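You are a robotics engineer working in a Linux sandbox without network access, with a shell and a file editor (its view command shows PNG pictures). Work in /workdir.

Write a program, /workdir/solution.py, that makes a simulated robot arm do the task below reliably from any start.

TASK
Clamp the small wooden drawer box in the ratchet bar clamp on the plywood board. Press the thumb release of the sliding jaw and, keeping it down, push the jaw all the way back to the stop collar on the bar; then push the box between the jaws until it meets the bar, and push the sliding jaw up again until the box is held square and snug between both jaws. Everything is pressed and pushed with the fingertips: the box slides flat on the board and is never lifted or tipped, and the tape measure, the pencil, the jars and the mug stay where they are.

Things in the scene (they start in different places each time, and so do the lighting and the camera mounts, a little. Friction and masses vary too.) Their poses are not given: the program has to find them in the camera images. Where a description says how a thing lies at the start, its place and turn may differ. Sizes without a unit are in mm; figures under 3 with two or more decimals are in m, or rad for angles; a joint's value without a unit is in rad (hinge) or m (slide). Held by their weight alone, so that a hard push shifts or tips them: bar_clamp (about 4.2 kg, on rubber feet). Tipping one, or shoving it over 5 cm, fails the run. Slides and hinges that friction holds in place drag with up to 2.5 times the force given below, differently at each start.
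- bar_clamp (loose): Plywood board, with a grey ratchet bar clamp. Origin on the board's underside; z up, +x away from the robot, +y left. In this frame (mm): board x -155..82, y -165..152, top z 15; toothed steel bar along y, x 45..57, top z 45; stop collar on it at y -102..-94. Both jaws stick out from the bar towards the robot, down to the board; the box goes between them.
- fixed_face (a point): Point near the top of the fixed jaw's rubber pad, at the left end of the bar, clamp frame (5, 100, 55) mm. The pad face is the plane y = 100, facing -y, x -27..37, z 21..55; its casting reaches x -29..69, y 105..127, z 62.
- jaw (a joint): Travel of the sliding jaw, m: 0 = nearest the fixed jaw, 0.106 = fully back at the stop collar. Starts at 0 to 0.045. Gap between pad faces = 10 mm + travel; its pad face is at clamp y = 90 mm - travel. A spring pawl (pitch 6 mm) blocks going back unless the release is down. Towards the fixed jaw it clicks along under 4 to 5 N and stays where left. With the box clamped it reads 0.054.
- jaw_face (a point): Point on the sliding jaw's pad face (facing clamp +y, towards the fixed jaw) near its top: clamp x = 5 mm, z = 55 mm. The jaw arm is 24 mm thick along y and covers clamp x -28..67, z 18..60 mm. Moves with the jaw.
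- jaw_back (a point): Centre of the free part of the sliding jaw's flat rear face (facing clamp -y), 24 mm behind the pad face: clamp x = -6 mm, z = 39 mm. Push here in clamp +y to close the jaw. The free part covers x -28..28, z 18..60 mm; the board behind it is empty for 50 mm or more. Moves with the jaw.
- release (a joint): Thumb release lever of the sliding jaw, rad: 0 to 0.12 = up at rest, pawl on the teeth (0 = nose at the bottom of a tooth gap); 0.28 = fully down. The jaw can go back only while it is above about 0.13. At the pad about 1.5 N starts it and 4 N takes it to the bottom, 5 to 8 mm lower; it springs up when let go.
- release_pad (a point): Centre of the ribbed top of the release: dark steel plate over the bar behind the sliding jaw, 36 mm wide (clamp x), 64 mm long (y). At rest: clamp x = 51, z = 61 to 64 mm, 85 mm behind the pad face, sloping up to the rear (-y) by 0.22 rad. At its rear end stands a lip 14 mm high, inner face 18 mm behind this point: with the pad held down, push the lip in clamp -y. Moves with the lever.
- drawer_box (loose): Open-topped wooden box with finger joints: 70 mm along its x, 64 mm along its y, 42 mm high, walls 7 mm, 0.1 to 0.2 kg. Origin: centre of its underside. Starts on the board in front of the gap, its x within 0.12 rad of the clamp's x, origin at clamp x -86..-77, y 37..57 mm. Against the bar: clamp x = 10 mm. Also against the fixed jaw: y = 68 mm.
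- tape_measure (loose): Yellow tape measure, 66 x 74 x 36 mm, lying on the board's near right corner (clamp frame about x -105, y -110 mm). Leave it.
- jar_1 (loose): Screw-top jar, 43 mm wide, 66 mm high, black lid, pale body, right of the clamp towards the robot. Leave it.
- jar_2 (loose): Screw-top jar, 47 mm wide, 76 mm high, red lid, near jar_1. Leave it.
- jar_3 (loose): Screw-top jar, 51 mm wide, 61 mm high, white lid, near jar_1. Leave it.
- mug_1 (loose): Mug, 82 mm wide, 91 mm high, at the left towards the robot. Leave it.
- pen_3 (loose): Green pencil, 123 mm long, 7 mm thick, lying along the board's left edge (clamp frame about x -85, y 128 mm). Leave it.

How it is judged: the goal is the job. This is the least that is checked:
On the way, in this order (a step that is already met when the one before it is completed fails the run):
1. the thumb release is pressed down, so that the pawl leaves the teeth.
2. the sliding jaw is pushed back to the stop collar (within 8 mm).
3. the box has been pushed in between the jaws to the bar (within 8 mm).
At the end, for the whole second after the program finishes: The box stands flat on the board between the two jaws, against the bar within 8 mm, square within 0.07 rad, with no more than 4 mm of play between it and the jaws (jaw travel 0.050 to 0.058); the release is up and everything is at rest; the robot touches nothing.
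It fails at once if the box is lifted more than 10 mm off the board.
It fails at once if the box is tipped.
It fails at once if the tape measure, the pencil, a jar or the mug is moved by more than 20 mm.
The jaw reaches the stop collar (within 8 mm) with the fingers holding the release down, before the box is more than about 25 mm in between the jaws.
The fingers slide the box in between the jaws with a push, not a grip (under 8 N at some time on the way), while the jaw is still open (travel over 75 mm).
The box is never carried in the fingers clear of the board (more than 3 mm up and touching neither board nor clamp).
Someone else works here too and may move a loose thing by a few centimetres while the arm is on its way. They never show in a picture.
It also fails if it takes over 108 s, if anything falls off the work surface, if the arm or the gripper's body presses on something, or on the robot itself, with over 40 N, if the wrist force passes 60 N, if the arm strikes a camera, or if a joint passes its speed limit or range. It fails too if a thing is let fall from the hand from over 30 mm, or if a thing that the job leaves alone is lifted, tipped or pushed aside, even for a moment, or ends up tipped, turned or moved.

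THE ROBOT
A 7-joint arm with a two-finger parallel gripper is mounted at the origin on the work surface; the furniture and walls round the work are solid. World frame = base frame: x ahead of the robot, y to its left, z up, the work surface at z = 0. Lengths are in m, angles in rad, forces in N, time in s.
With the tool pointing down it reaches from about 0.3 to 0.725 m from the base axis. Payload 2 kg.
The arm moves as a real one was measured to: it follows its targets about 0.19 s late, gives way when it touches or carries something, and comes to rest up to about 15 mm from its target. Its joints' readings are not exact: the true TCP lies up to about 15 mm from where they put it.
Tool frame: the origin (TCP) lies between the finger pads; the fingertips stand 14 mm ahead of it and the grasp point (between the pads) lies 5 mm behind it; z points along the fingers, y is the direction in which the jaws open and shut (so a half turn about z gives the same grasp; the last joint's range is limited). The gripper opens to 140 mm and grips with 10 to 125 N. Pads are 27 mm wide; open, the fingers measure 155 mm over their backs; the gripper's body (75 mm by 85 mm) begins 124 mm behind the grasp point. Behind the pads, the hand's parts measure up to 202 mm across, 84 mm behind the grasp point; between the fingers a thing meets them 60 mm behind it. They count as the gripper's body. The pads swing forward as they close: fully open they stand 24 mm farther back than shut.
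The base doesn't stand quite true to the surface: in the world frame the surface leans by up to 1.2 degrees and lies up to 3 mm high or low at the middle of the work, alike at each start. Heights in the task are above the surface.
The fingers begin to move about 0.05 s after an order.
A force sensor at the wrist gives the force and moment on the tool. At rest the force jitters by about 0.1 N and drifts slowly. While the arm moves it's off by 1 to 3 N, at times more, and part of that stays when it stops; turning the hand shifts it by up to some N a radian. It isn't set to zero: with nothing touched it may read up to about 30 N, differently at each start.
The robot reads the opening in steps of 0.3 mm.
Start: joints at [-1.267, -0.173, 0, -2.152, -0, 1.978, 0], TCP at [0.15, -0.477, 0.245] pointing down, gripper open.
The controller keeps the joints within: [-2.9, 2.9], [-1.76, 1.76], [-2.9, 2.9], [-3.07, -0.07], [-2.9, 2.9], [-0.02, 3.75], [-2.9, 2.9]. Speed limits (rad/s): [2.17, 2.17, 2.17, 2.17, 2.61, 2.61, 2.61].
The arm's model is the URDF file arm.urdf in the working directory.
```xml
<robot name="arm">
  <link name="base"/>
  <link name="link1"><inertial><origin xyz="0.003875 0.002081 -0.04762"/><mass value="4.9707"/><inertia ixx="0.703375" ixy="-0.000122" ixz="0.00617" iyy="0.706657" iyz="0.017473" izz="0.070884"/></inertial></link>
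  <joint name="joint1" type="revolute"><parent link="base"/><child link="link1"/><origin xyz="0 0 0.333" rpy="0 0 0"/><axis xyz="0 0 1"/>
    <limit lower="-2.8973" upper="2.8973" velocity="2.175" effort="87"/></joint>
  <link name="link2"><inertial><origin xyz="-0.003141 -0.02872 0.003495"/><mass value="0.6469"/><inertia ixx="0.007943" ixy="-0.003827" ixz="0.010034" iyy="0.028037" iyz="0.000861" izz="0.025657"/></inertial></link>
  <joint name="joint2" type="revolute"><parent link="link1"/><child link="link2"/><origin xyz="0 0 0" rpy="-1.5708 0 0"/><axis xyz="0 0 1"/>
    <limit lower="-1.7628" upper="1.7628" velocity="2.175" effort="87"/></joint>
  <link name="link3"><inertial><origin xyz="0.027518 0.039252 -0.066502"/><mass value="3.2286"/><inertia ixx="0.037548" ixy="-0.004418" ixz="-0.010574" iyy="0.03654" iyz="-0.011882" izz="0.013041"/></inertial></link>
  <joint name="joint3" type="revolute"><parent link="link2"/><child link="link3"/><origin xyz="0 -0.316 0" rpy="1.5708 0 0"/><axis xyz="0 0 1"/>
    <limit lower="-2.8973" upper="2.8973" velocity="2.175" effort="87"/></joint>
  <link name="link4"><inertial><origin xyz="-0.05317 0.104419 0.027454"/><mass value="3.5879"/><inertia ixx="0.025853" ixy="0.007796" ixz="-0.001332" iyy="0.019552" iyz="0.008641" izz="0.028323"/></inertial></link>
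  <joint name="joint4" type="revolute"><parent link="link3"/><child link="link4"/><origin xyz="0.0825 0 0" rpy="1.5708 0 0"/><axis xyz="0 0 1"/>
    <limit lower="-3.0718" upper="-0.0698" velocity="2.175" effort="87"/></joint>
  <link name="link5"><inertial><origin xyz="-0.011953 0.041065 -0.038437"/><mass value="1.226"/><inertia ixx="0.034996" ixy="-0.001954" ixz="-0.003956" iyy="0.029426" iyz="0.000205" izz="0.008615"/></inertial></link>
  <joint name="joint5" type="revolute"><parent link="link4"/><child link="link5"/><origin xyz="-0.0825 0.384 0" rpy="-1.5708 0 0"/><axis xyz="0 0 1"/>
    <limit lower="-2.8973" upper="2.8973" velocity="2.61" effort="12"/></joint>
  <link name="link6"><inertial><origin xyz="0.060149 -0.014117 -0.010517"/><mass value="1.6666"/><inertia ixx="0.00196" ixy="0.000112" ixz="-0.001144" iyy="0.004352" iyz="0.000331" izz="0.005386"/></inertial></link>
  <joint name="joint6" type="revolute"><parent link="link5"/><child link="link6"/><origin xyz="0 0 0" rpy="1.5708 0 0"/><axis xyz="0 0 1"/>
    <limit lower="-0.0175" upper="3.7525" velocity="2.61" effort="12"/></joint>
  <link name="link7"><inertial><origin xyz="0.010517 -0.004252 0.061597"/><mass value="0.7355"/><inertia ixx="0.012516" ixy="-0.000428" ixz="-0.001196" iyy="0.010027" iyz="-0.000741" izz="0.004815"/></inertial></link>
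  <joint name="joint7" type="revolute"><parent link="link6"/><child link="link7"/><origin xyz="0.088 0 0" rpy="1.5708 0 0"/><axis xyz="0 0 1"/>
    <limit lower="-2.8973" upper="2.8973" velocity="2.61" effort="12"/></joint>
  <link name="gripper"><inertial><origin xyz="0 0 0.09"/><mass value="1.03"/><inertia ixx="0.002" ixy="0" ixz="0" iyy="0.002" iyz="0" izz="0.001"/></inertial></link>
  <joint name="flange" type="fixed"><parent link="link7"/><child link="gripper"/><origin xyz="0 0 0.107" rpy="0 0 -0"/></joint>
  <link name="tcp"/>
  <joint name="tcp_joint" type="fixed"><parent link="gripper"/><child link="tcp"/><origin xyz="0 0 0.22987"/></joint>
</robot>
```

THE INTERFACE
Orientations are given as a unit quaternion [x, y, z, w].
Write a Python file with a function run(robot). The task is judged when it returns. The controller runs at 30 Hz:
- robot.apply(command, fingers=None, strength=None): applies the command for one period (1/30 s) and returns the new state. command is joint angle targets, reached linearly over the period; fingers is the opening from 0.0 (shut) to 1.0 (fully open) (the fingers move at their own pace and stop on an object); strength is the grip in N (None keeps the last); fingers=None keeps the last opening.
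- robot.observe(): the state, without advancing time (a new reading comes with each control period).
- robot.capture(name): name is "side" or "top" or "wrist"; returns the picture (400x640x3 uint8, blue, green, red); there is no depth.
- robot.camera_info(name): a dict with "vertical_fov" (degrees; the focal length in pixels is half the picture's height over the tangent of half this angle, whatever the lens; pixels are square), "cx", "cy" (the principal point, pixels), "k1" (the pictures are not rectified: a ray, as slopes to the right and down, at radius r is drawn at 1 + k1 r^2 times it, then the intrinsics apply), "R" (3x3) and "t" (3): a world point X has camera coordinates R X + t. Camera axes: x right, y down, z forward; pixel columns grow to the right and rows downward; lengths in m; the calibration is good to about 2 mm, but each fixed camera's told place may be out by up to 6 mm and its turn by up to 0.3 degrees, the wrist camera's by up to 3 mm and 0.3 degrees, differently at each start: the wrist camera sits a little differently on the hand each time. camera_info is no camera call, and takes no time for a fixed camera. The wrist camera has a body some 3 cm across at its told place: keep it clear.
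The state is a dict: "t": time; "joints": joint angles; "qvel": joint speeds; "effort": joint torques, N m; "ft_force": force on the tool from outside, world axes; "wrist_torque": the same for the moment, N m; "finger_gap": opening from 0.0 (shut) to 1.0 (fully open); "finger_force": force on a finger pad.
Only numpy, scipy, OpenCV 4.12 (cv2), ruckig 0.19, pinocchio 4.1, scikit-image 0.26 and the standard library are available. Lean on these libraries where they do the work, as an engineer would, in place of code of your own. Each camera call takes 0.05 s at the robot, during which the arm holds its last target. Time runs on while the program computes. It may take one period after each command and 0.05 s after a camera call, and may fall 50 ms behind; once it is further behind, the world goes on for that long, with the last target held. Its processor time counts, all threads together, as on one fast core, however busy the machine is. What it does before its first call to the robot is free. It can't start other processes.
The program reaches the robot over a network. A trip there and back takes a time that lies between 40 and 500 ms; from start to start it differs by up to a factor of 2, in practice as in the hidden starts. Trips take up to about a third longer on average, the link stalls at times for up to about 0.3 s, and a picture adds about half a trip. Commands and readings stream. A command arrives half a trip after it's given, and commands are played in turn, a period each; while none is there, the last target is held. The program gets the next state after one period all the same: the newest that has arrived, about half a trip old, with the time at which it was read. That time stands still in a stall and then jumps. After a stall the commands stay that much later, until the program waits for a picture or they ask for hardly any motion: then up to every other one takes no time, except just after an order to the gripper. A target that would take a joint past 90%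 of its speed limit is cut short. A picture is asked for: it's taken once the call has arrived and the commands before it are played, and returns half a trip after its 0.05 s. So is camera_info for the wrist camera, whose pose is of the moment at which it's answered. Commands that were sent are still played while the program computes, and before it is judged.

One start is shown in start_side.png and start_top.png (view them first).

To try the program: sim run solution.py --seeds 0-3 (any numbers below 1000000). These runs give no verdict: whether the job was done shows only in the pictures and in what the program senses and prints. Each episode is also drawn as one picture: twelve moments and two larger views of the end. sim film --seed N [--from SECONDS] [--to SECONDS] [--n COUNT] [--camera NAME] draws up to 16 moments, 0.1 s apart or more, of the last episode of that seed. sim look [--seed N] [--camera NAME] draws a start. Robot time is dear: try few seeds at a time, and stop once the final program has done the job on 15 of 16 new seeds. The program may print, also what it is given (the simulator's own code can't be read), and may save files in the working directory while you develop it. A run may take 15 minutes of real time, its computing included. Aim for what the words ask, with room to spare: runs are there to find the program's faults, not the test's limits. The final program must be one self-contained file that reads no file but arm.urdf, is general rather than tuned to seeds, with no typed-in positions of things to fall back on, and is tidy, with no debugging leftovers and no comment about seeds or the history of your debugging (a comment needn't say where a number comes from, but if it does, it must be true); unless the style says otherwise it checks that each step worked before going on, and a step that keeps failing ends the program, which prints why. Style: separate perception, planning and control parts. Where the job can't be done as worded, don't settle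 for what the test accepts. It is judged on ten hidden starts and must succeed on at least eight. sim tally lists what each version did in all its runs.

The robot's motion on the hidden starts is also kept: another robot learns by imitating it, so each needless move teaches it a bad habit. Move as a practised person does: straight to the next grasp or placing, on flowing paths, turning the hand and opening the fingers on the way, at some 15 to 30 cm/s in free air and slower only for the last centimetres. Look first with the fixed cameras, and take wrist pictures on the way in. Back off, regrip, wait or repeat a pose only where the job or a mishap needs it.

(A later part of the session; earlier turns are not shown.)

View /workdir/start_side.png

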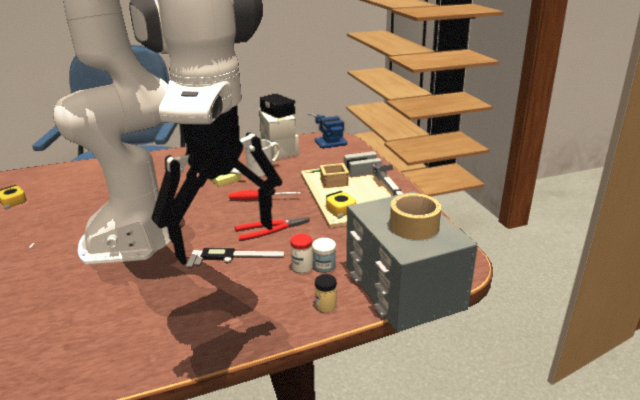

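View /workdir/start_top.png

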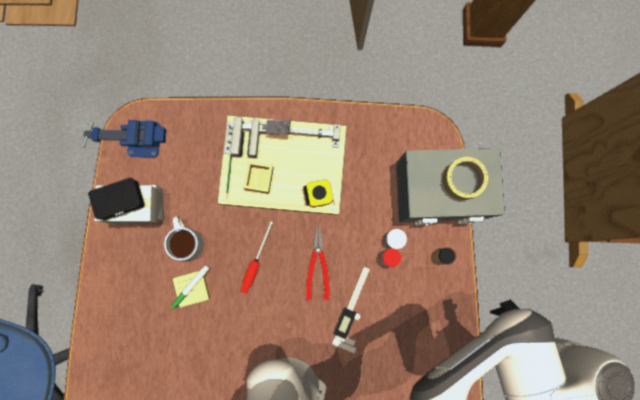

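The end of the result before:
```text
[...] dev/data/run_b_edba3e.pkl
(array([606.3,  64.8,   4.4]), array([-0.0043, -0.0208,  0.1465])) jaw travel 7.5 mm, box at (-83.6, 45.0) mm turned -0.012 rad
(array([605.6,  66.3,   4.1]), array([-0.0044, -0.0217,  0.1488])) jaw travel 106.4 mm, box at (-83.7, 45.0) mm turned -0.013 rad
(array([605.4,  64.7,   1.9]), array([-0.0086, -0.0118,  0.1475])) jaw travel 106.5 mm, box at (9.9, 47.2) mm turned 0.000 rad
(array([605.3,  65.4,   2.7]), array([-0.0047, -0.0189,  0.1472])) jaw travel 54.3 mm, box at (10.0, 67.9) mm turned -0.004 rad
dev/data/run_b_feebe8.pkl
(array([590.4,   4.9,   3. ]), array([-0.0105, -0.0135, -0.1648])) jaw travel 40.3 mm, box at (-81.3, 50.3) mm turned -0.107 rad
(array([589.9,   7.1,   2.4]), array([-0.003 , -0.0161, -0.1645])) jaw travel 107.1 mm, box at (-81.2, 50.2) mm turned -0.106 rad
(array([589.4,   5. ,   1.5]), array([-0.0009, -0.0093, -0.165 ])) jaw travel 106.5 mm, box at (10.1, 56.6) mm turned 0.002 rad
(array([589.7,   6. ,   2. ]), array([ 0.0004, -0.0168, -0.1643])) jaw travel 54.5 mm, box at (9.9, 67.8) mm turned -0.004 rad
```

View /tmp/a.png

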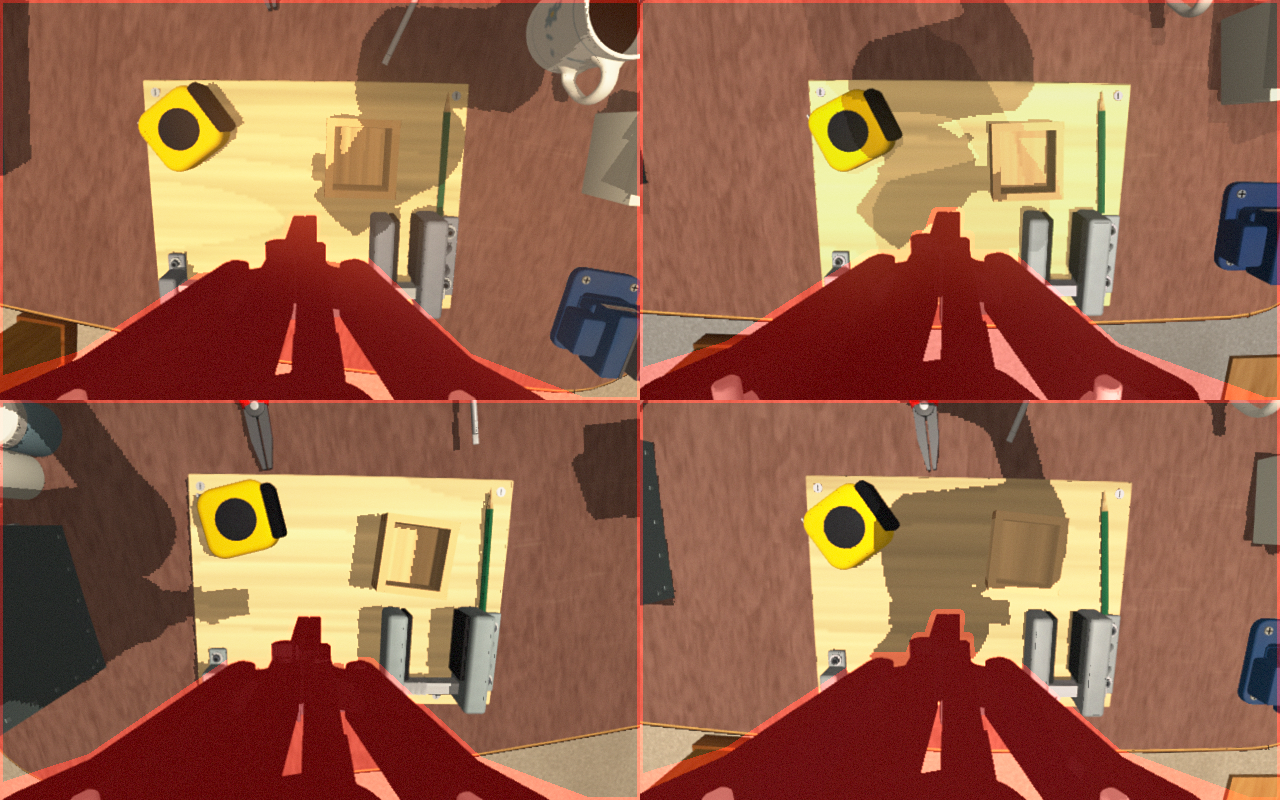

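```bash
cd /workdir; cat -n solution.py | sed -n '1,130p;225,720p'
```

```text
     1	"""Clamp the drawer box in the ratchet bar clamp, using only the fingertips.
     2	
     3	Perception  fits the known shapes of board, jaws and box to edges in the pictures.
     4	Planning    turns what was seen into fingertip paths, laid out in the clamp's frame.
     5	Control     streams the paths to the compliant arm and ends each push by feel.
     6	The task loop looks after every step, and picks the next step from what it sees.
     7	"""
     8	from collections import deque
     9	from dataclasses import dataclass
    10	
    11	import cv2
    12	import numpy as np
    13	import pinocchio as pin
    14	from scipy.ndimage import convolve1d
    15	from scipy.optimize import least_squares
    16	
    17	cv2.setNumThreads(1)
    18	
    19	MM = 1e-3
    20	DT = 1 / 30
    21	X_AXIS, Y_AXIS, Z_AXIS = np.eye(3)
    22	
    23	
    24	class TaskError(Exception):
    25	    """The job cannot go on; the message says why."""
    26	
    27	
    28	def mm(*values):
    29	    return np.array(values, float) * MM
    30	
    31	
    32	def turn(axis, angle):
    33	    return pin.exp3(axis * angle)
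    34	
    35	
    36	@dataclass
    37	class Frame:
    38	    """A rigid placement: points in the frame map to R p + t."""
    39	    R: np.ndarray
    40	    t: np.ndarray
    41	
    42	    def __call__(self, points):
    43	        return points @ self.R.T + self.t
    44	
    45	    def __matmul__(self, other):
    46	        return Frame(self.R @ other.R, self(other.t))
    47	
    48	    def inverse(self):
    49	        return Frame(self.R.T, -self.R.T @ self.t)
    50	
    51	    @staticmethod
    52	    def planar(x, y, yaw):
    53	        return Frame(turn(Z_AXIS, yaw), np.array([x, y, 0.0]))
    54	
    55	
    56	@dataclass(eq=False)
    57	class Block:
    58	    """An upright cuboid; its edges may be rounded."""
    59	    low: np.ndarray
    60	    high: np.ndarray
    61	    radius: float = 0.0
    62	
    63	    def moved(self, shift):
    64	        return Block(self.low + shift, self.high + shift, self.radius)
    65	
    66	
    67	# Dimensions of the things, in the clamp's frame.
    68	BOARD = Block(mm(-155, -165, 0), mm(82, 152, 15))
    69	BAR = Block(mm(45, -150, 20), mm(57, 110, 45))
    70	FIXED_PAD = Block(mm(-27, 100, 21), mm(37, 105, 55))
    71	FIXED_CASTING = Block(mm(-29, 105, 15), mm(69, 127, 62), 3 * MM)
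    72	FOOT_PLATE = Block(mm(-31, 105, 15), mm(71, 152, 23))
    73	SLIDING_PAD = Block(mm(-27, 85, 21), mm(37, 90, 55))                # at zero travel
    74	SLIDING_CASTING = Block(mm(-28, 66, 18), mm(67, 85, 60), 3 * MM)    # at zero travel
    75	RELEASE_PAD = mm(51, 5, 62.5)                         # at zero travel, lever up
    76	LIP_FOOT_PRESSED = mm(51, -16, 53)                    # at zero travel, lever down
    77	JAW_BACK = mm(-6, 66, 39)                             # at zero travel
    78	JAW_ENDS = FIXED_CASTING.low[0]
    79	TRAVEL_OPEN, TRAVEL_CLAMPED = mm(106, 54)
    80	BOX_HALF = mm(35, 32)
    81	BOX_WALL, BOX_HEIGHT = mm(7, 42)
    82	BOX_CLAMPED = mm(10, 68)
    83	BOARD_TOP = BOARD.high[2]
    84	BOX_TOP = BOARD_TOP + BOX_HEIGHT
    85	
    86	# The shut hand, in the tool's frame. The outline is y, z down one side, as the wrist camera
    87	# sees it in the plane of the pads' near edges.
    88	FINGERTIP = mm(0, 0, 14)
    89	TIP_HALF = mm(13.5, 7.5)
    90	HAND_OUTLINE = mm((8, 14), (8, -33), (13.5, -33), (13.5, -61), (30, -61), (50, -129), (75, -150))
    91	
    92	
    93	# --------------------------------------------------------------------------- perception
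    94	
    95	@dataclass
    96	class Scene:
    97	    clamp: Frame        # clamp frame in the world, as the joint readings see the world
    98	    travel: float       # of the sliding jaw
    99	    box: np.ndarray     # x, y, yaw in the clamp's frame; None until a wrist picture shows it
   100	
   101	    def __str__(self):
   102	        return (f"jaw travel {self.travel / MM:.1f} mm, box at ({self.box[0] / MM:.1f}, "
   103	                f"{self.box[1] / MM:.1f}) mm turned {self.box[2]:.3f} rad")
   104	
   105	
   106	class NotSeen(TaskError):
   107	    """A thing could not be made out in a picture."""
   108	
   109	
   110	class View:
   111	    """A picture as colour-ratio channels, which shadows hardly change, with its camera."""
   112	    BRIGHT, RED, BOARD, WOOD = range(4)
   113	    # Rows: brightness; box against board; board against bench; wood against metal.
   114	    MIX = np.float32([[1 / 3, 1 / 3, 1 / 3], [0, -1, 1], [-1, 2, -1], [-1, 1, 0]])
   115	
   116	    def __init__(self, image, info, world_to_camera):
   117	        self.world_to_camera = world_to_camera
   118	        self.focal = image.shape[0] / 2 / np.tan(np.radians(info["vertical_fov"]) / 2)
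   119	        self.centre = np.array([info["cx"], info["cy"]])
   120	        self.k1 = info["k1"]
   121	        self.smooth = cv2.GaussianBlur(image.astype(np.float32), (0, 0), 0.7)
   122	        self.channels = cv2.transform(cv2.log(self.smooth + 20), self.MIX)
   123	        self.clear = np.zeros(image.shape[:2], np.float32)
   124	        self.clear[3:-3, 3:-3] = 1
   125	
   126	    def ignore_hand(self, tool):
   127	        """Leave the shut hand, with a margin, out of all searches."""
   128	        both_sides = np.vstack([HAND_OUTLINE[::-1] * [-1, 1], HAND_OUTLINE])
   129	        outline = self.project(tool, np.insert(both_sides, 0, -TIP_HALF[0], axis=1))
   130	        outline = [np.round(outline).astype(np.int32)]
   225	
   226	    def inner(rise):
   227	        return evidence(-rise[..., View.BRIGHT], 0.05)
   228	
   229	    rim = [(BOX_HALF, outer), (BOX_HALF - BOX_WALL, inner)]
   230	    pose, _ = find_outline(view, clamp, np.append(mm(-55, 45), BOX_TOP), 75 * MM,
   231	                           np.linspace(-0.6, 0.6, 25), 1.3 * MM, rim)
   232	    pose, score = find_outline(view, clamp, np.append(pose[:2], BOX_TOP), 4 * MM,
   233	                               pose[2] + np.linspace(-0.05, 0.05, 7), 0.8 * MM, rim)
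   234	    if score < 0.25:
   235	        raise NotSeen("the box is not in the picture")
   236	    return pose
   237	
   238	
   239	def silhouette(block, eye):
   240	    """Points on a block's outline as seen from the eye, with unit vectors into the block."""
   241	    core = block.low + block.radius, block.high - block.radius
   242	    points, directions = [], []
   243	    for along in range(3):
   244	        a, b = (along + 1) % 3, (along + 2) % 3
   245	        for i, j in np.ndindex(2, 2):
   246	            if (eye[a] > core[i][a]) ^ i ^ (eye[b] > core[j][b]) ^ j:
   247	                ticks = np.arange(core[0][along] + 3 * MM, core[1][along] - 2 * MM, 3 * MM)
   248	                edge = np.empty((len(ticks), 3))
   249	                edge[:, along], edge[:, a], edge[:, b] = ticks, core[i][a], core[j][b]
   250	                points.append(edge)
   251	                directions.append(np.tile(np.eye(3)[along], (len(ticks), 1)))
   252	    points, directions = np.vstack(points), np.vstack(directions)
   253	    inward = np.cross(points - eye, directions)
   254	    inward *= np.sign((inward * ((core[0] + core[1]) / 2 - points)).sum(1, keepdims=True))
   255	    inward /= np.linalg.norm(inward, axis=1, keepdims=True)
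   256	    return points - block.radius * inward, inward
   257	
   258	
   259	def meets(block, eye, points):
   260	    """How far along each line of sight it enters the block: 1 is at the point, inf never."""
   261	    rays = points - eye + 1e-12
   262	    near, far = (block.low - MM - eye) / rays, (block.high + MM - eye) / rays
   263	    enter, leave = np.minimum(near, far).max(1), np.maximum(near, far).min(1)
   264	    return np.where(enter < leave, enter, np.inf)
   265	
   266	
   267	def block_edges(view, clamp, block, metal, box):
   268	    """A block's outline, less what overlaps other metal or hides behind the box.
   269	
   270	    Returns points and their normals in the picture, pointing inwards.
   271	    """
   272	    eye = view.eye(clamp)
   273	    points, inward = silhouette(block, eye)
   274	    free = np.all([np.isinf(meets(other, eye, points)) for other in metal if other is not block], 0)
   275	    if box is not None:
   276	        to_box = Frame.planar(*box).inverse()
   277	        body = Block(np.append(-BOX_HALF, BOARD_TOP), np.append(BOX_HALF, BOX_TOP))
   278	        free &= meets(body, to_box(eye), to_box(points)) > 0.98
   279	    points, inward = points[free], inward[free]
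   280	    along = view.project(clamp, points + MM * np.cross(inward, points - eye))
   281	    tangents = along - view.project(clamp, points)
   282	    return points, tangents[:, ::-1] * [-1, 1] / np.linalg.norm(tangents, axis=1, keepdims=True)
   283	
   284	
   285	@dataclass
   286	class Edges:
   287	    points: np.ndarray      # on the clamp
   288	    normals: np.ndarray     # in the picture, pointing inwards
   289	    sliding: np.ndarray     # whether each point moves with the sliding jaw
   290	    metal: np.ndarray       # whether it parts metal from wood, rather than board from bench
   291	
   292	    def rise(self, view, pixels, spread):
   293	        """Each edge's step in colour at candidate pixels (candidates x edges); 0 if hidden."""
   294	        inside, clear_in = view.sample(pixels + spread * self.normals)
   295	        outside, clear_out = view.sample(pixels - spread * self.normals)
   296	        step = inside - outside
   297	        return np.where(self.metal, -step[..., View.WOOD], board_rise(step)) * clear_in * clear_out
   298	
   299	    def locate(self, view, pixels, search):
   300	        """Where each edge lies within so many pixels along its normal, and if it was found.
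   301	
   302	        Colour ratios pick the edge. They lean to its dark side, so plain contrast places it.
   303	        """
   304	        def best(measure, centres, reach):
   305	            offsets = np.arange(-reach, reach + 0.1, 0.5)
   306	            values = measure(centres + offsets[:, None, None] * self.normals)
   307	            index, column = values[1:-1].argmax(0) + 1, np.arange(len(centres))
   308	            before, peak, after = (values[index + k, column] for k in (-1, 0, 1))
   309	            shift = offsets[index] + 0.5 * peak_offset(before, peak, after)
   310	            is_peak = (peak >= np.maximum(before, after)) & (np.minimum(before, after) > 0)
   311	            return centres + shift[:, None] * self.normals, peak * is_peak
   312	
   313	        picked, rise = best(lambda at: self.rise(view, at, 1.0), pixels, search)
   314	        placed, contrast = best(lambda at: view.contrast(at, 0.7 * self.normals), picked, 2.0)
   315	        return placed, (rise > 0.07) & (contrast > 0)
   316	
   317	
   318	def clamp_edges(view, clamp, travel, box, parts):
   319	    """The visible edges of some of the parts: 'board', 'fixed' (jaw) and 'sliding' (jaw)."""
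   320	    slid = [block.moved(-travel * Y_AXIS) for block in (SLIDING_PAD, SLIDING_CASTING)]
   321	    blocks = {"board": [BOARD], "fixed": [FIXED_PAD, FIXED_CASTING], "sliding": slid}
   322	    metal = [BAR, FOOT_PLATE, FIXED_PAD, FIXED_CASTING, *slid]
   323	    columns = []
   324	    for part in parts:
   325	        for block in blocks[part]:
   326	            points, normals = block_edges(view, clamp, block, metal, box)
   327	            # The jaws have bare board behind them only at their free ends.
   328	            keep = (part == "board") | ((points[:, 0] < 25 * MM) & (points[:, 1] < 120 * MM))
   329	            columns.append((points[keep], normals[keep], np.full(keep.sum(), part == "sliding"),
   330	                            np.full(keep.sum(), part != "board")))
   331	    return Edges(*(np.concatenate(column) for column in zip(*columns)))
   332	
   333	
   334	def find_travel(view, clamp, box):
   335	    """The sliding jaw's travel, by trying its outline all along the bar."""
   336	    travels, scores = [], []
   337	    for middle in mm(10, 32, 54, 76, 98):
   338	        edges = clamp_edges(view, clamp, middle, box, ["sliding"])
   339	        if len(edges.points):
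   340	            shifts = np.arange(-11, 11) * MM
   341	            pixels = view.project(clamp, edges.points - shifts[:, None, None] * Y_AXIS)
   342	            travels.extend(middle + shifts)
   343	            scores.extend(evidence(edges.rise(view, pixels, 1.5), 0.1).sum(1))
   344	    if max(scores, default=0) < 6:
   345	        raise NotSeen("the sliding jaw is not in the picture")
   346	    return travels[np.argmax(scores)]
   347	
   348	
   349	def check_board_sides(points):
   350	    """A trustworthy fit rests on the board's near, right and left sides."""
   351	    sides = points[:, :2] < BOARD.low[:2] + MM, points[:, 1:2] > BOARD.high[1] - MM
   352	    if np.hstack(sides).sum(0).min() < 15:
   353	        raise NotSeen("too little of the board is in the picture")
   354	
   355	
   356	def refine_clamp(view, clamp, travel, box, parts, searches):
   357	    """Fit the clamp's full pose and the travel to edges, looking so many pixels either way."""
   358	    for search in searches:
   359	        edges = clamp_edges(view, clamp, travel, box, parts)
   360	        seen, good = edges.locate(view, view.project(clamp, edges.points), search)
   361	        seen, points, normals, sliding = (part[good] for part in
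   362	                                          (seen, edges.points, edges.normals, edges.sliding))
   363	        check_board_sides(points)
   364	
   365	        def moved(x):
   366	            return clamp @ Frame(pin.exp3(x[3:6]), x[:3])
   367	
   368	        def misfit(x):
   369	            frame = moved(x)
   370	            error = view.project(frame, points - np.outer(sliding * x[6], Y_AXIS)) - seen
   371	            lean = frame.R[:2, 2] / 0.02
   372	            return np.concatenate([(error * normals).sum(1), lean, x / 0.05])
   373	
   374	        fit = least_squares(misfit, np.zeros(7), loss="cauchy", f_scale=0.7, x_scale=0.01,
   375	                            max_nfev=15, ftol=1e-3)
   376	        clamp, travel = moved(fit.x), travel + fit.x[6]
   377	    check_board_sides(points[np.abs(fit.fun[:len(points)]) < 1.0])
   378	    return clamp, travel
   379	
   380	
   381	def survey(view):
   382	    """A first, rough scene from the overhead camera, searching all that the arm can reach."""
   383	    clamp = find_board(view, Frame.planar(0.55, 0, 0), 0.22, 0.52, 4 * MM)
   384	    clamp = find_board(view, clamp, 10 * MM, 0.08, 2 * MM)
   385	    return Scene(clamp, find_travel(view, clamp, None), None)
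   386	
   387	
   388	def inspect(view, expected):
   389	    """The scene from a wrist picture; things may be some centimetres from where expected."""
   390	    clamp = find_board(view, expected.clamp, 60 * MM, 0.28, 3 * MM)
   391	    clamp, _ = refine_clamp(view, clamp, expected.travel, None, ["board"], [18, 5])
   392	    box = find_box(view, clamp)
< truncated lines 299-356 >
...rued = True
   451	
   452	
   453	# ----------------------------------------------------------------------------- planning
   454	
   455	# A setpoint is one vector, so that paths blend all its parts alike: the point between the
   456	# fingertips, the hand's turn from pointing straight down, the opening, the force to exert.
   457	TIP, TURN, OPENING, FORCE = slice(0, 3), slice(3, 6), 6, slice(7, 10)
   458	POINTING_DOWN = np.diag([1.0, -1.0, -1.0])
   459	CRUISE, FAST, NEAR, PUSHING, SLOW = 0.28, 0.21, 0.16, 0.07, 0.06     # m/s
   460	BLEND_HALF = 7                  # periods before and after a corner over which it is rounded
   461	STANDOFF = 14 * MM              # the fingertips come down this far from the face to be pushed
   462	LEAN = 0.14                     # the tips lead the hand, so that they alone touch, low down
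   463	PUSH_HEIGHT = BOARD_TOP + 18 * MM
   464	CLEAR_HEIGHT = 95 * MM          # of the tips: above everything on the board
   465	BOX_OPENING = 30 / 140          # two tips set apart keep the box square
   466	LANE = mm(28, 58)               # the box's y from which it clears both open jaws
   467	PRESS_FORCE = 7.0               # N on the release
   468	
   469	
   470	@dataclass
   471	class Stroke:
   472	    """A push that ends against a stop. Legs are (setpoint, speed); forces are in N."""
   473	    approach: list          # legs up to the first touch
   474	    legs: list              # legs from there to the stop
   475	    direction: np.ndarray
   476	    drag: float             # expected while sliding
   477	    seating: float          # added to the drag at the stop
   478	    limit: float            # of the two together
   479	    back_off: float         # how far to draw back before lifting
   480	    view: np.ndarray        # setpoint from which to check the result, on the way to the next step
   481	
   482	
   483	def setpoint(clamp, tip, lean=(0, 0), opening=0.0, press=0.0):
   484	    """A setpoint from clamp coordinates; lean is how far the tips lead in x and y (rad)."""
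   485	    hand = clamp.R @ pin.exp3(np.array([lean[1], -lean[0], 0.0]))
   486	    return np.concatenate([clamp(np.array(tip)), pin.log3(hand), [opening], -press * clamp.R[:, 2]])
   487	
   488	
   489	def blend(start, legs):
   490	    """Sample straight legs at the control rate, then round off corners, start and stop."""
   491	    times, knots = [0.0], [start]
   492	    for knot, speed in legs:
   493	        change = knot - knots[-1]
   494	        times.append(times[-1] + max(np.linalg.norm(change[TIP]) / speed,
   495	                                     np.linalg.norm(change[TURN]) / 0.8,
   496	                                     np.linalg.norm(change[FORCE]) / 50, 1e-3))
   497	        knots.append(knot)
   498	    window = np.hanning(2 * BLEND_HALF + 1)
   499	    ticks = np.arange(1 - BLEND_HALF, np.ceil(times[-1] / DT) + BLEND_HALF) * DT
   500	    path = np.column_stack([np.interp(ticks, times, part) for part in np.transpose(knots)])
   501	    return convolve1d(path, window / window.sum(), axis=0, mode="nearest")
   502	
   503	
   504	def plan_arrival(start, scene):
   505	    """Across the bench, above all that stands on it, to a first close view."""
   506	    view = setpoint(scene.clamp, [-30 * MM, RELEASE_PAD[1] - scene.travel - 15 * MM, 160 * MM])
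   507	    via = view + (start - view) * 0.17 / np.linalg.norm((start - view)[TIP])
   508	    via[2], via[OPENING] = max(start[2], 0.25), 0.0
   509	    return [(via, CRUISE), (view, CRUISE)]
   510	
   511	
   512	def view_over_gap(scene):
   513	    return setpoint(scene.clamp, mm(-30, 22, 125))
   514	
   515	
   516	def plan_open_jaw(scene):
   517	    """Press the release, and push its lip until the jaw meets the collar."""
   518	    def at(y, z, press=0.0):
   519	        return setpoint(scene.clamp, [RELEASE_PAD[0], y, z + LEAN * TIP_HALF[0]], (LEAN, 0), press=press)
   520	
   521	    start = RELEASE_PAD[1] - scene.travel
   522	    end, down = LIP_FOOT_PRESSED[1] - TRAVEL_OPEN + TIP_HALF[1], LIP_FOOT_PRESSED[2]
   523	    approach = [(at(start, CLEAR_HEIGHT), FAST), (at(start, RELEASE_PAD[2] + 10 * MM), NEAR),
   524	                (at(start, down + 3 * MM), SLOW), (at(start, down, PRESS_FORCE), SLOW / 6)]
   525	    return Stroke(approach, [(at(end, down, PRESS_FORCE), PUSHING)], -scene.clamp.R[:, 1],
   526	                  drag=4.5, seating=5.0, limit=20.0, back_off=0.0, view=view_over_gap(scene))
   527	
   528	
   529	def box_heel(box):
   530	    """The middle of the box's rear face. Pushed square, the box lines up behind it."""
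   531	    return Frame.planar(*box)(-BOX_HALF[0] * X_AXIS)[:2]
   532	
   533	
   534	def plan_push_box(scene):
   535	    """Push the box's rear face with both fingertips, until the box meets the bar."""
   536	    def at(x, y, z):
   537	        return setpoint(scene.clamp, [x - TIP_HALF[0], y, z], (LEAN, 0), BOX_OPENING)
   538	
   539	    x, y = box_heel(scene.box)
   540	    x -= abs(np.tan(scene.box[2])) * 22 * MM
   541	    lane, end = np.clip(y, *LANE), BOX_CLAMPED[0] - BOX_HALF[0]
   542	    approach = [(at(x - STANDOFF, y, CLEAR_HEIGHT), FAST), (at(x - STANDOFF, y, PUSH_HEIGHT), NEAR),
   543	                (at(x, y, PUSH_HEIGHT), PUSHING)]
   544	    legs = [(at(min(x + 20 * MM, end), lane, PUSH_HEIGHT), PUSHING),
   545	            (at(end, lane, PUSH_HEIGHT), PUSHING)]
   546	    view = setpoint(scene.clamp, [-20 * MM, JAW_BACK[1] - scene.travel - 22 * MM, 120 * MM])
   547	    return Stroke(approach, legs, scene.clamp.R[:, 0],
   548	                  drag=1.0, seating=3.5, limit=7.0, back_off=10 * MM, view=view)
   549	
   550	
   551	def plan_shift_box(scene, target):
   552	    """Slide a displaced box to the target x, y by pushing its walls from within."""
   553	    shift = target - scene.box[:2]
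   554	    sides = np.sign(shift) * (np.abs(shift) > 3 * MM)
   555	    slack = sides * (BOX_HALF - BOX_WALL - TIP_HALF)
   556	
   557	    def at(place, z):
   558	        return setpoint(scene.clamp, [*place, z], sides * LEAN / 2)
   559	
   560	    start, low = scene.box[:2], PUSH_HEIGHT + 4 * MM
   561	    return [(at(start, CLEAR_HEIGHT), FAST), (at(start, low), NEAR / 2),
   562	            (at(start + slack, low), SLOW), (at(target + slack, low), SLOW),
   563	            (at(target + 0.3 * slack, low), SLOW), (at(target + 0.3 * slack, CLEAR_HEIGHT), NEAR),
   564	            (view_over_gap(scene), FAST)]
   565	
   566	
   567	def plan_line_up_box(scene):
   568	    """Bring a displaced box back in front of the gap, clear of the jaws' ends."""
   569	    x = min(scene.box[0], JAW_ENDS - BOX_HALF[0] - 12 * MM)
   570	    return plan_shift_box(scene, np.array([x, LANE.mean()]))
   571	
   572	
   573	def plan_close_jaw(scene):
   574	    """Push the sliding jaw's rear face until the box is held."""
   575	    def at(y, z):
   576	        return setpoint(scene.clamp, [JAW_BACK[0], y - TIP_HALF[1], z], (0, LEAN))
   577	
   578	    start, end, low = JAW_BACK[1] - scene.travel, JAW_BACK[1] - TRAVEL_CLAMPED, JAW_BACK[2] - 3 * MM
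   579	    approach = [(at(start - STANDOFF, CLEAR_HEIGHT), FAST), (at(start - STANDOFF, low), NEAR),
   580	                (at(start, low), SLOW)]
   581	    view = setpoint(scene.clamp, [-15 * MM, end - 22 * MM, 130 * MM])
   582	    return Stroke(approach, [(at(end, low), SLOW)], scene.clamp.R[:, 1],
   583	                  drag=7.5, seating=6.0, limit=22.0, back_off=8 * MM, view=view)
   584	
   585	
   586	def plan_retreat(scene, stroke, tip):
   587	    """From where the tips ended up: ease off, lift clear and go on to the stroke's view."""
   588	    up = scene.clamp.R[:, 2]
   589	    eased = stroke.legs[-1][0].copy()
   590	    eased[TIP], eased[FORCE] = tip - stroke.back_off * stroke.direction, 0
   591	    lifted = eased.copy()
   592	    lifted[TIP] += up * max(CLEAR_HEIGHT - scene.clamp.inverse()(eased[TIP])[2], 0)
   593	    return [(eased, SLOW), (lifted, NEAR), (stroke.view, FAST)]
   594	
   595	
   596	# ------------------------------------------------------------------------------ control
   597	
   598	class Arm:
   599	    """Follows setpoints, feeding forward what the soft, sticky arm needs to keep up."""
   600	    GRIP = 60.0
   601	    # The arm's springs, dampers and friction, fitted to its joint torques in free motion.
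   602	    JOINT_STIFFNESS = np.diag([40.0, 30, 50, 25, 35, 25, 10])
   603	    JOINT_DAMPING = np.diag([4.0, 6, 5, 5, 3, 2, 1])
   604	    FLANGE_STIFFNESS = np.diag([400.0] * 3 + [15.0] * 3)
   605	    FLANGE_DAMPING = np.diag([37.0] * 3 + [2.0] * 3)
   606	    FRICTION = np.array([0.72, 0.85, 0.55, 0.92, 1.08, 0.58, 0.38])
   607	    FRICTION_BUILDUP = 0.003    # rad of travel over which friction is taken to reverse
   608	
   609	    def __init__(self, robot):
   610	        self.robot = robot
   611	        self.model = pin.buildModelFromUrdf("arm.urdf")
   612	        self.data = self.model.createData()
   613	        self.tcp, self.flange = self.model.getFrameId("tcp"), self.model.getFrameId("gripper")
   614	        self.state = robot.observe()
   615	        self.q, self.speed, self.slip = np.array(self.state["joints"]), np.zeros(7), np.zeros(7)
   616	        tool = self._tool(self.q)
   617	        self.setpoint = np.concatenate([tool(FINGERTIP), pin.log3(tool.R @ POINTING_DOWN),
   618	                                        [self.state["finger_gap"]], np.zeros(3)])
   619	        self.tare()
   620	
   621	    def _tool(self, q):
   622	        pin.framesForwardKinematics(self.model, self.data, np.asarray(q))
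   623	        pose = self.data.oMf[self.tcp]
   624	        return Frame(pose.rotation.copy(), pose.translation.copy())
   625	
   626	    def _jacobian(self, q, frame):
   627	        return pin.computeFrameJacobian(self.model, self.data, q, frame, pin.LOCAL_WORLD_ALIGNED)
   628	
   629	    def tool_now(self):
   630	        self.state = self.robot.observe()
   631	        return self._tool(self.state["joints"])
   632	
   633	    def tip(self):
   634	        return self._tool(self.state["joints"])(FINGERTIP)
   635	
   636	    def tare(self):
   637	        self.force_zero = np.array(self.state["ft_force"])
   638	
   639	    def exerted(self):
   640	        """The force with which the fingers push on things."""
   641	        return self.force_zero - self.state["ft_force"]
   642	
   643	    def _solve(self, rotation, position):
   644	        q = self.q.copy()
   645	        for _ in range(3):
   646	            tool = self._tool(q)
   647	            error = np.concatenate([position - tool.t, pin.log3(rotation @ tool.R.T)])
   648	            jacobian = self._jacobian(q, self.tcp)
   649	            jacobian[:, 2] = 0      # the third joint stays put, which keeps the elbow upright
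   650	            q += jacobian.T @ np.linalg.solve(jacobian @ jacobian.T + 1e-5 * np.eye(6), error)
   651	        inside = (q > self.model.lowerPositionLimit + 0.1) & (q < self.model.upperPositionLimit - 0.1)
   652	        if not inside.all() or np.abs(q - self.q).max() > 1.7 * DT:
   653	            raise TaskError("the clamp lies out of the arm's reach")
   654	        return q
   655	
   656	    def step(self, target):
   657	        rotation = pin.exp3(target[TURN]) @ POINTING_DOWN
   658	        lever = rotation @ FINGERTIP
   659	        q = self._solve(rotation, target[TIP] - lever)
   660	        speed = (q - self.q) / DT
   661	        self.slip += (np.sign(speed) - self.slip) * -np.expm1(-np.abs(q - self.q) / self.FRICTION_BUILDUP)
   662	        flange = self._jacobian(q, self.flange)
   663	        wrench = np.concatenate([target[FORCE], np.cross(lever, target[FORCE])])
   664	        torque = (pin.rnea(self.model, self.data, q, speed, (speed - self.speed) / DT).copy()
   665	                  - pin.computeGeneralizedGravity(self.model, self.data, q)
   666	                  + (self.JOINT_DAMPING + flange.T @ self.FLANGE_DAMPING @ flange) @ speed
   667	                  + self.FRICTION * self.slip + self._jacobian(q, self.tcp).T @ wrench)
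   668	        stiffness = self.JOINT_STIFFNESS + flange.T @ self.FLANGE_STIFFNESS @ flange
   669	        self.state = self.robot.apply(q + np.linalg.solve(stiffness, torque),
   670	                                      fingers=float(np.clip(target[OPENING], 0, 1)), strength=self.GRIP)
   671	        self.q, self.speed, self.setpoint = q, speed, target.copy()
   672	
   673	    def move(self, legs):
   674	        for target in blend(self.setpoint, legs):
   675	            self.step(target)
   676	        for _ in range(3):
   677	            self.step(self.setpoint)
   678	
   679	
   680	class Pusher:
   681	    """Carries out one stroke, adding to its path the force that the sliding thing takes."""
   682	    OVERLOAD = 8.0      # N beyond the stroke's limit at which it is broken off
   683	
   684	    def __init__(self, arm, stroke):
   685	        self.arm, self.stroke = arm, stroke
   686	        self.goal = stroke.legs[-1][0]
   687	        self.length = (self.goal - stroke.approach[-1][0])[TIP] @ stroke.direction
   688	        self.drag, self.lead = stroke.drag, 0.0
   689	        self.press_share = 1.0
   690	
   691	    def run(self):
   692	        """Returns whether the stop was felt where it should be."""
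   693	        return self._slide() and self._seat()
   694	
   695	    def _left(self):
   696	        return (self.goal[TIP] - self.arm.tip()) @ self.stroke.direction
   697	
   698	    def _step(self, target, wanted):
   699	        """One period: learn from the force felt while sliding, and lean in towards wanted."""
   700	        felt, press = self.arm.exerted(), self.goal[FORCE]
   701	        down = self.arm.tip()[2] < self.goal[TIP][2] + 7 * MM
   702	        if down and 5 * MM < self._left() < self.length - 3 * MM:
   703	            self.drag += 0.12 * (felt @ self.stroke.direction - self.drag)
   704	            if press.any():
   705	                shortfall = 1 - felt @ press / (press @ press)
   706	                self.press_share = np.clip(self.press_share + shortfall * DT, 0.6, 1.6)
   707	        self.lead += np.clip(np.clip(wanted, 0, self.stroke.limit) - self.lead, -0.7, 0.7)
   708	        target = target.copy()
   709	        target[FORCE] = self.press_share * target[FORCE] + self.lead * self.stroke.direction
   710	        self.arm.step(target)
   711	
   712	    def _slide(self):
   713	        stroke, start = self.stroke, self.arm.setpoint
   714	        touch = len(blend(start, stroke.approach)) - BLEND_HALF
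   715	        for index, target in enumerate(blend(start, stroke.approach + stroke.legs)):
   716	            self._step(target, min(self.drag, stroke.limit - stroke.seating) if index >= touch else 0)
   717	            if np.linalg.norm(self.arm.exerted() - self.goal[FORCE]) > stroke.limit + self.OVERLOAD:
   718	                return False
   719	        return True
   720
```

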